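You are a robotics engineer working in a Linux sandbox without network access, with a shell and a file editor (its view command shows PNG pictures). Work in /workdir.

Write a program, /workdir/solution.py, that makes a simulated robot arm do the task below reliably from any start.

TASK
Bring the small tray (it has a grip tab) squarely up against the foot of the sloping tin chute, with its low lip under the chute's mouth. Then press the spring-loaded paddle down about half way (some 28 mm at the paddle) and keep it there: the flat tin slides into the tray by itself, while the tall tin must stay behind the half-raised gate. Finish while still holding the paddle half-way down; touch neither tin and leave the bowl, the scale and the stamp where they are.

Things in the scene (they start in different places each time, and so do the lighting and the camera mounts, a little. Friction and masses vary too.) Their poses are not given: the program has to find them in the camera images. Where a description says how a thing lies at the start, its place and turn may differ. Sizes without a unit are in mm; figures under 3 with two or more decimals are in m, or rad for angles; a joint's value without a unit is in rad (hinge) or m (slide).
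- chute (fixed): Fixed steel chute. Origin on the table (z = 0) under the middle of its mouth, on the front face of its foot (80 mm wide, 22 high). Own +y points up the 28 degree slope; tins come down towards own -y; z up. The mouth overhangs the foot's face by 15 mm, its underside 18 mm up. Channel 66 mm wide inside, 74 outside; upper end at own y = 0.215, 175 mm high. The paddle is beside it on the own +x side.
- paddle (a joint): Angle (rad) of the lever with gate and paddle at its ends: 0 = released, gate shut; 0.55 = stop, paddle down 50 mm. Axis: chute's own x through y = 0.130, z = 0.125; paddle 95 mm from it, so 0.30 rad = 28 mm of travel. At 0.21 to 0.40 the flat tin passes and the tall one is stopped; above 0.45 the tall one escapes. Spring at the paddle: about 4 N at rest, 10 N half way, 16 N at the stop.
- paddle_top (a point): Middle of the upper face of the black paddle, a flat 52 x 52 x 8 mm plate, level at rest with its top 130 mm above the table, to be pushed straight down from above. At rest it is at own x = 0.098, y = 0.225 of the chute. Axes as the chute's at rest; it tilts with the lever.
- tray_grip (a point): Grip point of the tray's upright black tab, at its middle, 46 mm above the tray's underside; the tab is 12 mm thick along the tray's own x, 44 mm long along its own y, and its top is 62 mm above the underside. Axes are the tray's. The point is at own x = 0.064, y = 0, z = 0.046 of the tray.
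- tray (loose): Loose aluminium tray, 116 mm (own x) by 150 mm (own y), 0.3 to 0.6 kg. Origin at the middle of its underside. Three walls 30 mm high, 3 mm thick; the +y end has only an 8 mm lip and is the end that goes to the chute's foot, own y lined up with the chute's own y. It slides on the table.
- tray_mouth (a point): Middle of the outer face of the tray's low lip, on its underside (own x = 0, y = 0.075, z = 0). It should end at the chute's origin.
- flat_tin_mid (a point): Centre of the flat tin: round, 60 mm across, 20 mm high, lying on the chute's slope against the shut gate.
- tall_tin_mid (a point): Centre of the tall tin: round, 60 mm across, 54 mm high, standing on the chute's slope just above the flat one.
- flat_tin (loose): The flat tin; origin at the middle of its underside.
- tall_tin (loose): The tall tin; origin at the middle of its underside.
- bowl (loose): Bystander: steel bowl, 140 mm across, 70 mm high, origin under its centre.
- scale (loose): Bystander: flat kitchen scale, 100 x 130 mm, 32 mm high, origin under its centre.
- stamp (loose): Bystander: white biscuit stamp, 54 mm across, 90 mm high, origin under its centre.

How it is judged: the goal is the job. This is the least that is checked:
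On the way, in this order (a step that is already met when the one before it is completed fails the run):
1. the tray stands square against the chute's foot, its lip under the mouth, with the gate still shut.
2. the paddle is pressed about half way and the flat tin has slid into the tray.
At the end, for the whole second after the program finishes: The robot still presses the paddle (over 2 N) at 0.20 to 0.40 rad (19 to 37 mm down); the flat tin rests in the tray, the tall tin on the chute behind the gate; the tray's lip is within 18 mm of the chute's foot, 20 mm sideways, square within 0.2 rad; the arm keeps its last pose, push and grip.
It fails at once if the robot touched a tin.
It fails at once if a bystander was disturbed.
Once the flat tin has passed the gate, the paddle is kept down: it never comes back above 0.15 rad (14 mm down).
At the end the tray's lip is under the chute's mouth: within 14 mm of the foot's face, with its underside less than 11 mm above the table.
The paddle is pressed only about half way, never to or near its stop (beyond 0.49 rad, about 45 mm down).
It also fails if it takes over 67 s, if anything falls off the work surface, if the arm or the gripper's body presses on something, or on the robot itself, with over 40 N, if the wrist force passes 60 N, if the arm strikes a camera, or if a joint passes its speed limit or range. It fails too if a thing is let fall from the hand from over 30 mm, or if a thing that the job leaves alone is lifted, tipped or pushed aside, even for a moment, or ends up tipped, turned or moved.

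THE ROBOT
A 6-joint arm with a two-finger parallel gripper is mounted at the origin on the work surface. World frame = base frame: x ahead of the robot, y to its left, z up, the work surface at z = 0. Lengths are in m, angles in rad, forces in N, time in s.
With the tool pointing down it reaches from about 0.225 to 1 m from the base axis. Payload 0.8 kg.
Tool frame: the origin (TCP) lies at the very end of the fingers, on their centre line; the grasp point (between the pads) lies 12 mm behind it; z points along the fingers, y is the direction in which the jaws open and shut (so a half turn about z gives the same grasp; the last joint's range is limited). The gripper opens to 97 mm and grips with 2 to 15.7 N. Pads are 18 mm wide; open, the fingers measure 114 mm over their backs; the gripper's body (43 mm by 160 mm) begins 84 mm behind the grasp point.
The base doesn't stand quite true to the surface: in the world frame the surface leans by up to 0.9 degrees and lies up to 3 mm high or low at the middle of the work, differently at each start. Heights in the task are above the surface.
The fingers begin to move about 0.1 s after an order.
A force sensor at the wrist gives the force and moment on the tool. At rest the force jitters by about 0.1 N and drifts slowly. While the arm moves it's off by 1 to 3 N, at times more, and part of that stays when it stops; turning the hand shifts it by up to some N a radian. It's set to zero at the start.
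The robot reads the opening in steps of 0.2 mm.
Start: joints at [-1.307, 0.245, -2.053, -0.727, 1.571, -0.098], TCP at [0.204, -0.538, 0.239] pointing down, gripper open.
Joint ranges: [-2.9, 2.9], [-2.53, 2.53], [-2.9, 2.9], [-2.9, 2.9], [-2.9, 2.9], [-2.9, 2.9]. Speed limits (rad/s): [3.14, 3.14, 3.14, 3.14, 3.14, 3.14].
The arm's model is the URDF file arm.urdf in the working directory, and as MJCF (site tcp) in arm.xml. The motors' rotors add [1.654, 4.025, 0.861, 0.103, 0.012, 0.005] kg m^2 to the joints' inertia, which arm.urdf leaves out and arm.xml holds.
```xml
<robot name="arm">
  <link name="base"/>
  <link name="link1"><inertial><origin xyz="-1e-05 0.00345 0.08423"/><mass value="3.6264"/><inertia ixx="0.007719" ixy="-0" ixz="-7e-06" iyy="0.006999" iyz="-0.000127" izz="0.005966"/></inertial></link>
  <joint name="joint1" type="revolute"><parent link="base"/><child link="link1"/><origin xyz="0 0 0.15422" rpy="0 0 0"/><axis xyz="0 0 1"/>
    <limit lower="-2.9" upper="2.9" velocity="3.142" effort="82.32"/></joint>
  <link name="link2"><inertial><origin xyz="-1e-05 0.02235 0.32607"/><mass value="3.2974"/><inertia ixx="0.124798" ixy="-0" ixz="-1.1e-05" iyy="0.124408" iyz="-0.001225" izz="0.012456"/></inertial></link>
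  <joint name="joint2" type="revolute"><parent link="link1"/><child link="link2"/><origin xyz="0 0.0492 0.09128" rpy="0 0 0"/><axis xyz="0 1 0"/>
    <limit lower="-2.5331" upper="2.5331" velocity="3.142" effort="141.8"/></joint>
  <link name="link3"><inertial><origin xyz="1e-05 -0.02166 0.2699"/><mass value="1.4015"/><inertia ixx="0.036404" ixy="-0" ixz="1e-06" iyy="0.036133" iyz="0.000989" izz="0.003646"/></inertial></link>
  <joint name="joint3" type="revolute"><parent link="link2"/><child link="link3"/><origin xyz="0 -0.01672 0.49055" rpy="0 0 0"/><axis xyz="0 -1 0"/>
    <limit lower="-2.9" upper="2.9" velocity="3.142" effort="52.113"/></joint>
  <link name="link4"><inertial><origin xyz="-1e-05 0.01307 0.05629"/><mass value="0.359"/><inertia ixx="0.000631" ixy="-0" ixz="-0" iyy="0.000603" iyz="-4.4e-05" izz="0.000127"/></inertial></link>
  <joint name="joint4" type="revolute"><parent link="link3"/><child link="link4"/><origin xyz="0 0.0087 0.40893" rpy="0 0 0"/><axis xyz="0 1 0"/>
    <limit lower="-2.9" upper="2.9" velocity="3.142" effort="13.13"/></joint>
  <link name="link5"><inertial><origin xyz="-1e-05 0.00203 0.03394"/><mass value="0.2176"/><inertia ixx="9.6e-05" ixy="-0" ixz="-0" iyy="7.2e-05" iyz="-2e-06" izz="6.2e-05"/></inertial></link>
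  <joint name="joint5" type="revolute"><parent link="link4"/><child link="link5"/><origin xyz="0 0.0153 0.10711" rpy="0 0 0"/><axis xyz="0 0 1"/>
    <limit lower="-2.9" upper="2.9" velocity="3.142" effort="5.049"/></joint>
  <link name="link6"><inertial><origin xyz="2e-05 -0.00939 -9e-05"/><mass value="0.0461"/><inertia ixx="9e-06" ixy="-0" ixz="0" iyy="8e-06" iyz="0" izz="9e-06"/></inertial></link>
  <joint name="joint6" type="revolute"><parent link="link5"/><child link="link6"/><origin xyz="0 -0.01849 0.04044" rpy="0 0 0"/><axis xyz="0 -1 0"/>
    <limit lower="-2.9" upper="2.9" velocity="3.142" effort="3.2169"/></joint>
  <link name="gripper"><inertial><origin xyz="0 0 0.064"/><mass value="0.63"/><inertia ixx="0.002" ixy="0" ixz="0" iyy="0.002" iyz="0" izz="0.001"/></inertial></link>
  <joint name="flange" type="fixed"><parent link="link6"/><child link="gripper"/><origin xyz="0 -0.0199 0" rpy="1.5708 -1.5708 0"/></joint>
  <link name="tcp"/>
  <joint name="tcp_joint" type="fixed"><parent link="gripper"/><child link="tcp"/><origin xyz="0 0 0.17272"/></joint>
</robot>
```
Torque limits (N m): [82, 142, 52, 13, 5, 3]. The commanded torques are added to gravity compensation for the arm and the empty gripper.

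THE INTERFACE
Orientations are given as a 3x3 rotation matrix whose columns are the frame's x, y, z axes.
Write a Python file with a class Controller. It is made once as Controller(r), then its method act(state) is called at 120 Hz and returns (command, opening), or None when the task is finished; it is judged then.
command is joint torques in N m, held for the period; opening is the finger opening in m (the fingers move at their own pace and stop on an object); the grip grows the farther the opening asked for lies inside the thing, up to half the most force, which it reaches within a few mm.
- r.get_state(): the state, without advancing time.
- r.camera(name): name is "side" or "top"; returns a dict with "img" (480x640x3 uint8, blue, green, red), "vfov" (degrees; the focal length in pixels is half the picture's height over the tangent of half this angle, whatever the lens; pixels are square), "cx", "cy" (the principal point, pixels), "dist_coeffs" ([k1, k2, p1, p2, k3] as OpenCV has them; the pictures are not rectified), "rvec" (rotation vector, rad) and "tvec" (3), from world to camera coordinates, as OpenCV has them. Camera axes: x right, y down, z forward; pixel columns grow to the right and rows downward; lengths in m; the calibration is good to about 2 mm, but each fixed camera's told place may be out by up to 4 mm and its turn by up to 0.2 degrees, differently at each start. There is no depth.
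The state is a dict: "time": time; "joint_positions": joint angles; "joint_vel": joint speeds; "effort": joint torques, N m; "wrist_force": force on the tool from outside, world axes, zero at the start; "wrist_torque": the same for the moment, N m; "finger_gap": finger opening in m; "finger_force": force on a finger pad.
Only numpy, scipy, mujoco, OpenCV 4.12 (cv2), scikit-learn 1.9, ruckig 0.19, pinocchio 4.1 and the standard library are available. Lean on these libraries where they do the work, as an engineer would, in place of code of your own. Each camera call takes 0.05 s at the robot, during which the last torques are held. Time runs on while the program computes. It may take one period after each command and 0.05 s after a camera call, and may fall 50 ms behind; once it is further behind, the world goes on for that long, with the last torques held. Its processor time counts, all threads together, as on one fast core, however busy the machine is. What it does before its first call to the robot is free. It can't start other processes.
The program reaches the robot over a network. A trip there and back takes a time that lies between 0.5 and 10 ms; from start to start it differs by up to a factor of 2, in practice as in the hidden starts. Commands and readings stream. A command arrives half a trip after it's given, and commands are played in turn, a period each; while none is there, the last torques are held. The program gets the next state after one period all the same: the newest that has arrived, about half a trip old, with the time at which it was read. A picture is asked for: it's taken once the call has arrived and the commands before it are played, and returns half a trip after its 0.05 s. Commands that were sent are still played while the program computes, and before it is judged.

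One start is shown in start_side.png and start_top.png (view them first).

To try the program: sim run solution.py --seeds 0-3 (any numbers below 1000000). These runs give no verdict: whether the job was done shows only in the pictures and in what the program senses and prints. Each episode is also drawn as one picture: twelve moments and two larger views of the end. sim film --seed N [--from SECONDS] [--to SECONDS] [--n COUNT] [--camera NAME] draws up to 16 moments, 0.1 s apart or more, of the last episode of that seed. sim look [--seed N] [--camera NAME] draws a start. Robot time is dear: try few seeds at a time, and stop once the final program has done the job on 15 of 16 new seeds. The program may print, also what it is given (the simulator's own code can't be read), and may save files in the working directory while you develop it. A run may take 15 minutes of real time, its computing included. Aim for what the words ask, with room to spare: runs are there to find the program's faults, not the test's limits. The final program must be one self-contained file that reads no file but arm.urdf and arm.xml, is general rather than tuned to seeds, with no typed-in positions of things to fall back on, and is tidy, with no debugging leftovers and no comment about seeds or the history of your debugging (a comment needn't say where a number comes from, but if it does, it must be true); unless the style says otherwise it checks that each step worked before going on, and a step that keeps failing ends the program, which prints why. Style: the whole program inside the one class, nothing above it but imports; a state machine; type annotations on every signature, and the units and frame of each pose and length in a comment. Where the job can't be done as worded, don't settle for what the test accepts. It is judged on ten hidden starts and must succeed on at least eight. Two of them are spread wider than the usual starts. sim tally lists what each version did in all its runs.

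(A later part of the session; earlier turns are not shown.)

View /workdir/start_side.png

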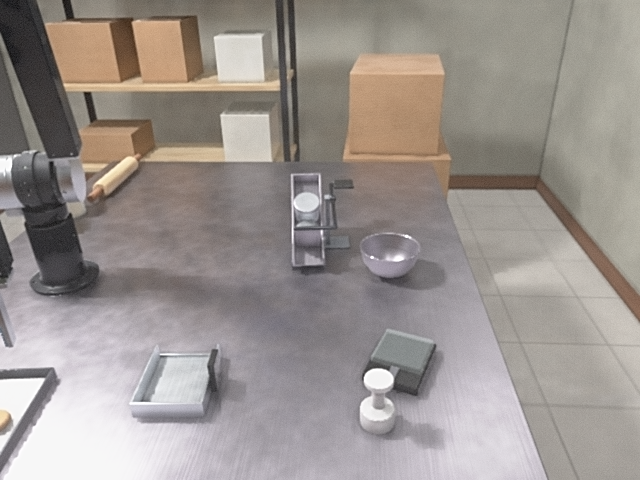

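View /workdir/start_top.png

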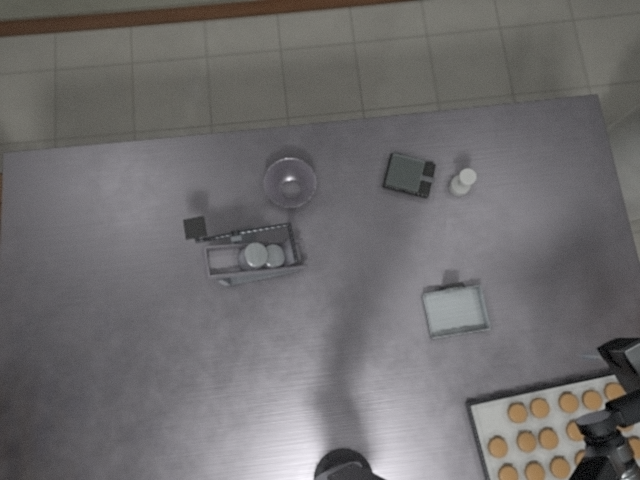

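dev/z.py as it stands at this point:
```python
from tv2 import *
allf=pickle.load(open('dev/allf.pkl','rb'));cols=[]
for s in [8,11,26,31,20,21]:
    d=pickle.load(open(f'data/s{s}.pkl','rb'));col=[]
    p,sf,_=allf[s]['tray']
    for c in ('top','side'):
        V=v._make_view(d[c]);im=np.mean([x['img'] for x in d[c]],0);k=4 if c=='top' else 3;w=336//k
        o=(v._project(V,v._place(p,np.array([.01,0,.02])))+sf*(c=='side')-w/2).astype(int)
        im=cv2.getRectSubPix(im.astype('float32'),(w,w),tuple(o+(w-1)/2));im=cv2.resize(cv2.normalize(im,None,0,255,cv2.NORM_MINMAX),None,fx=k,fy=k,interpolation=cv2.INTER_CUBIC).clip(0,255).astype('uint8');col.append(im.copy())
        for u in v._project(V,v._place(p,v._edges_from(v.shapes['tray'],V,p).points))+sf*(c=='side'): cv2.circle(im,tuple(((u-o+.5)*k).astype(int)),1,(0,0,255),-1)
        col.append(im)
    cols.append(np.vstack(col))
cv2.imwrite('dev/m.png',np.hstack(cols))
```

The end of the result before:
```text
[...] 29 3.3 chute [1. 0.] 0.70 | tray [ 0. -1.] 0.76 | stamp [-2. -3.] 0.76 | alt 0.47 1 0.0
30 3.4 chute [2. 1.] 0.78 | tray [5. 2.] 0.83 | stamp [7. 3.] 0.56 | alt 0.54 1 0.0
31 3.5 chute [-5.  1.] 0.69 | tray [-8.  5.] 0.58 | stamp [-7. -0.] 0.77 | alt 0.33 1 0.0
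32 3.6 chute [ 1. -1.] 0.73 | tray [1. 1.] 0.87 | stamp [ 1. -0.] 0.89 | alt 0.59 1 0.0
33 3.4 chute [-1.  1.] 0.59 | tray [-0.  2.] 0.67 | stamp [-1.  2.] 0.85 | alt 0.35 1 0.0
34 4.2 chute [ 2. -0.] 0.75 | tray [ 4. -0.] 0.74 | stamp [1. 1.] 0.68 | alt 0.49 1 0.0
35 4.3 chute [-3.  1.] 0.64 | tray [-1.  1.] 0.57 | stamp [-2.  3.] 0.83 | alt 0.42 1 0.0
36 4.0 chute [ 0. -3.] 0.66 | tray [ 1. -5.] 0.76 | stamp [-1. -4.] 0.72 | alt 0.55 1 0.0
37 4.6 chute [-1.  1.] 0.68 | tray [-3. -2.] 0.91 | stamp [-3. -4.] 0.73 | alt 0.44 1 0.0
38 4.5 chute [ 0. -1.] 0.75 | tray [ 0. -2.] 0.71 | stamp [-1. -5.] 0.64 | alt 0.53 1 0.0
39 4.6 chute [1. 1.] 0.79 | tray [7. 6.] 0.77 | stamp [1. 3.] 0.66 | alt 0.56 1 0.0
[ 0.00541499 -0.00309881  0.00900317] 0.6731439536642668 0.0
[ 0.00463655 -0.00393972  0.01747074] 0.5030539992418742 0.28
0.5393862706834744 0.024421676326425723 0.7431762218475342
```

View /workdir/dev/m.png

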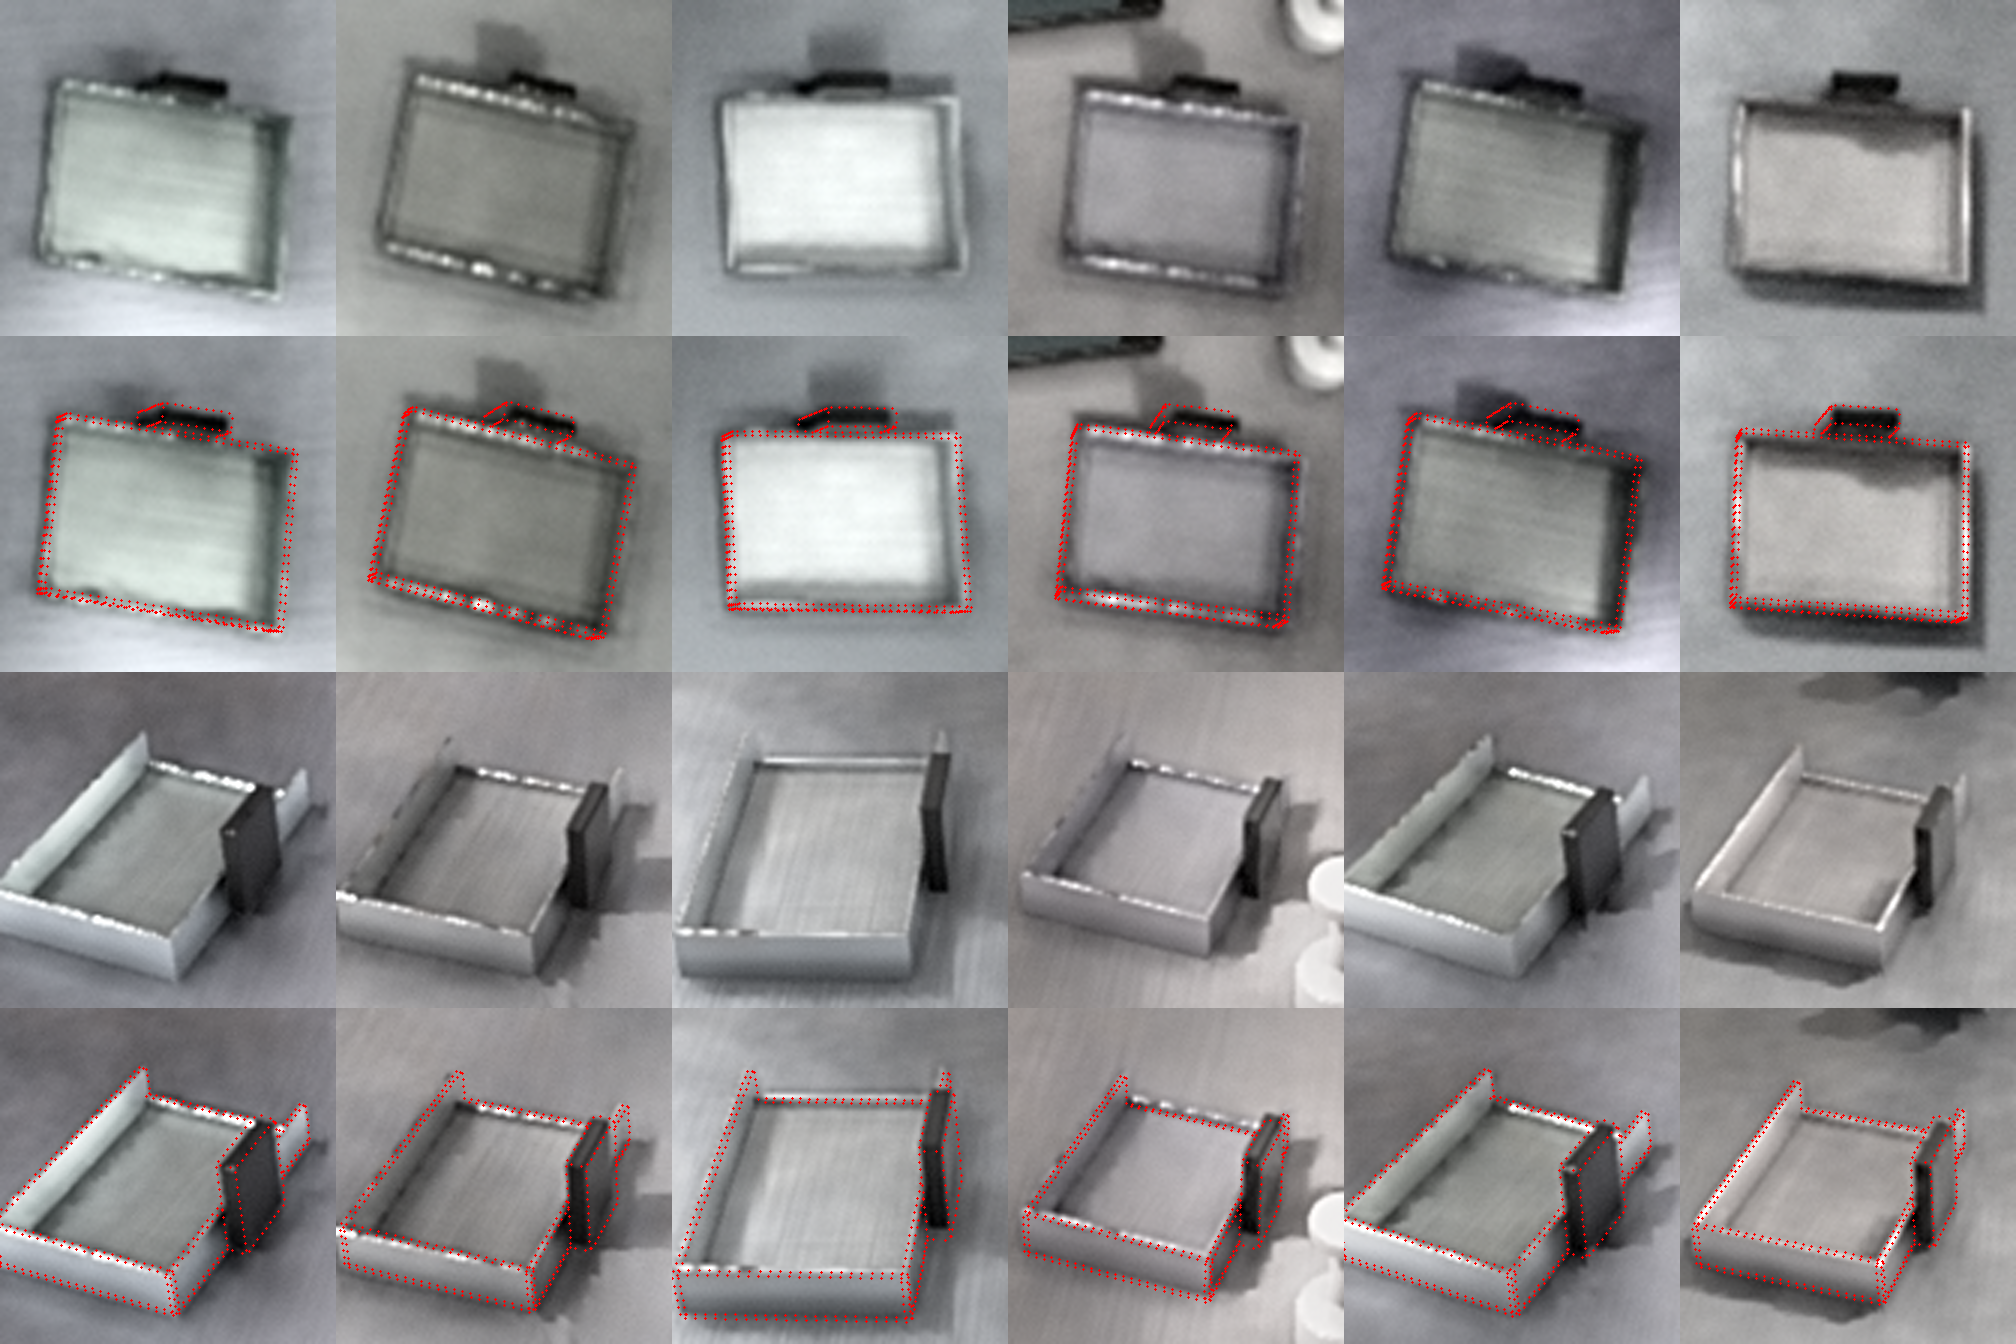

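```bash
cd /workdir; sed -i 's/for s in \[8,11,26,31,20,21\]/for s in map(int,sys.argv[1:])/' dev/z.py; python dev/z.py 39 5 24 1 34 30
```

View /workdir/dev/m.png

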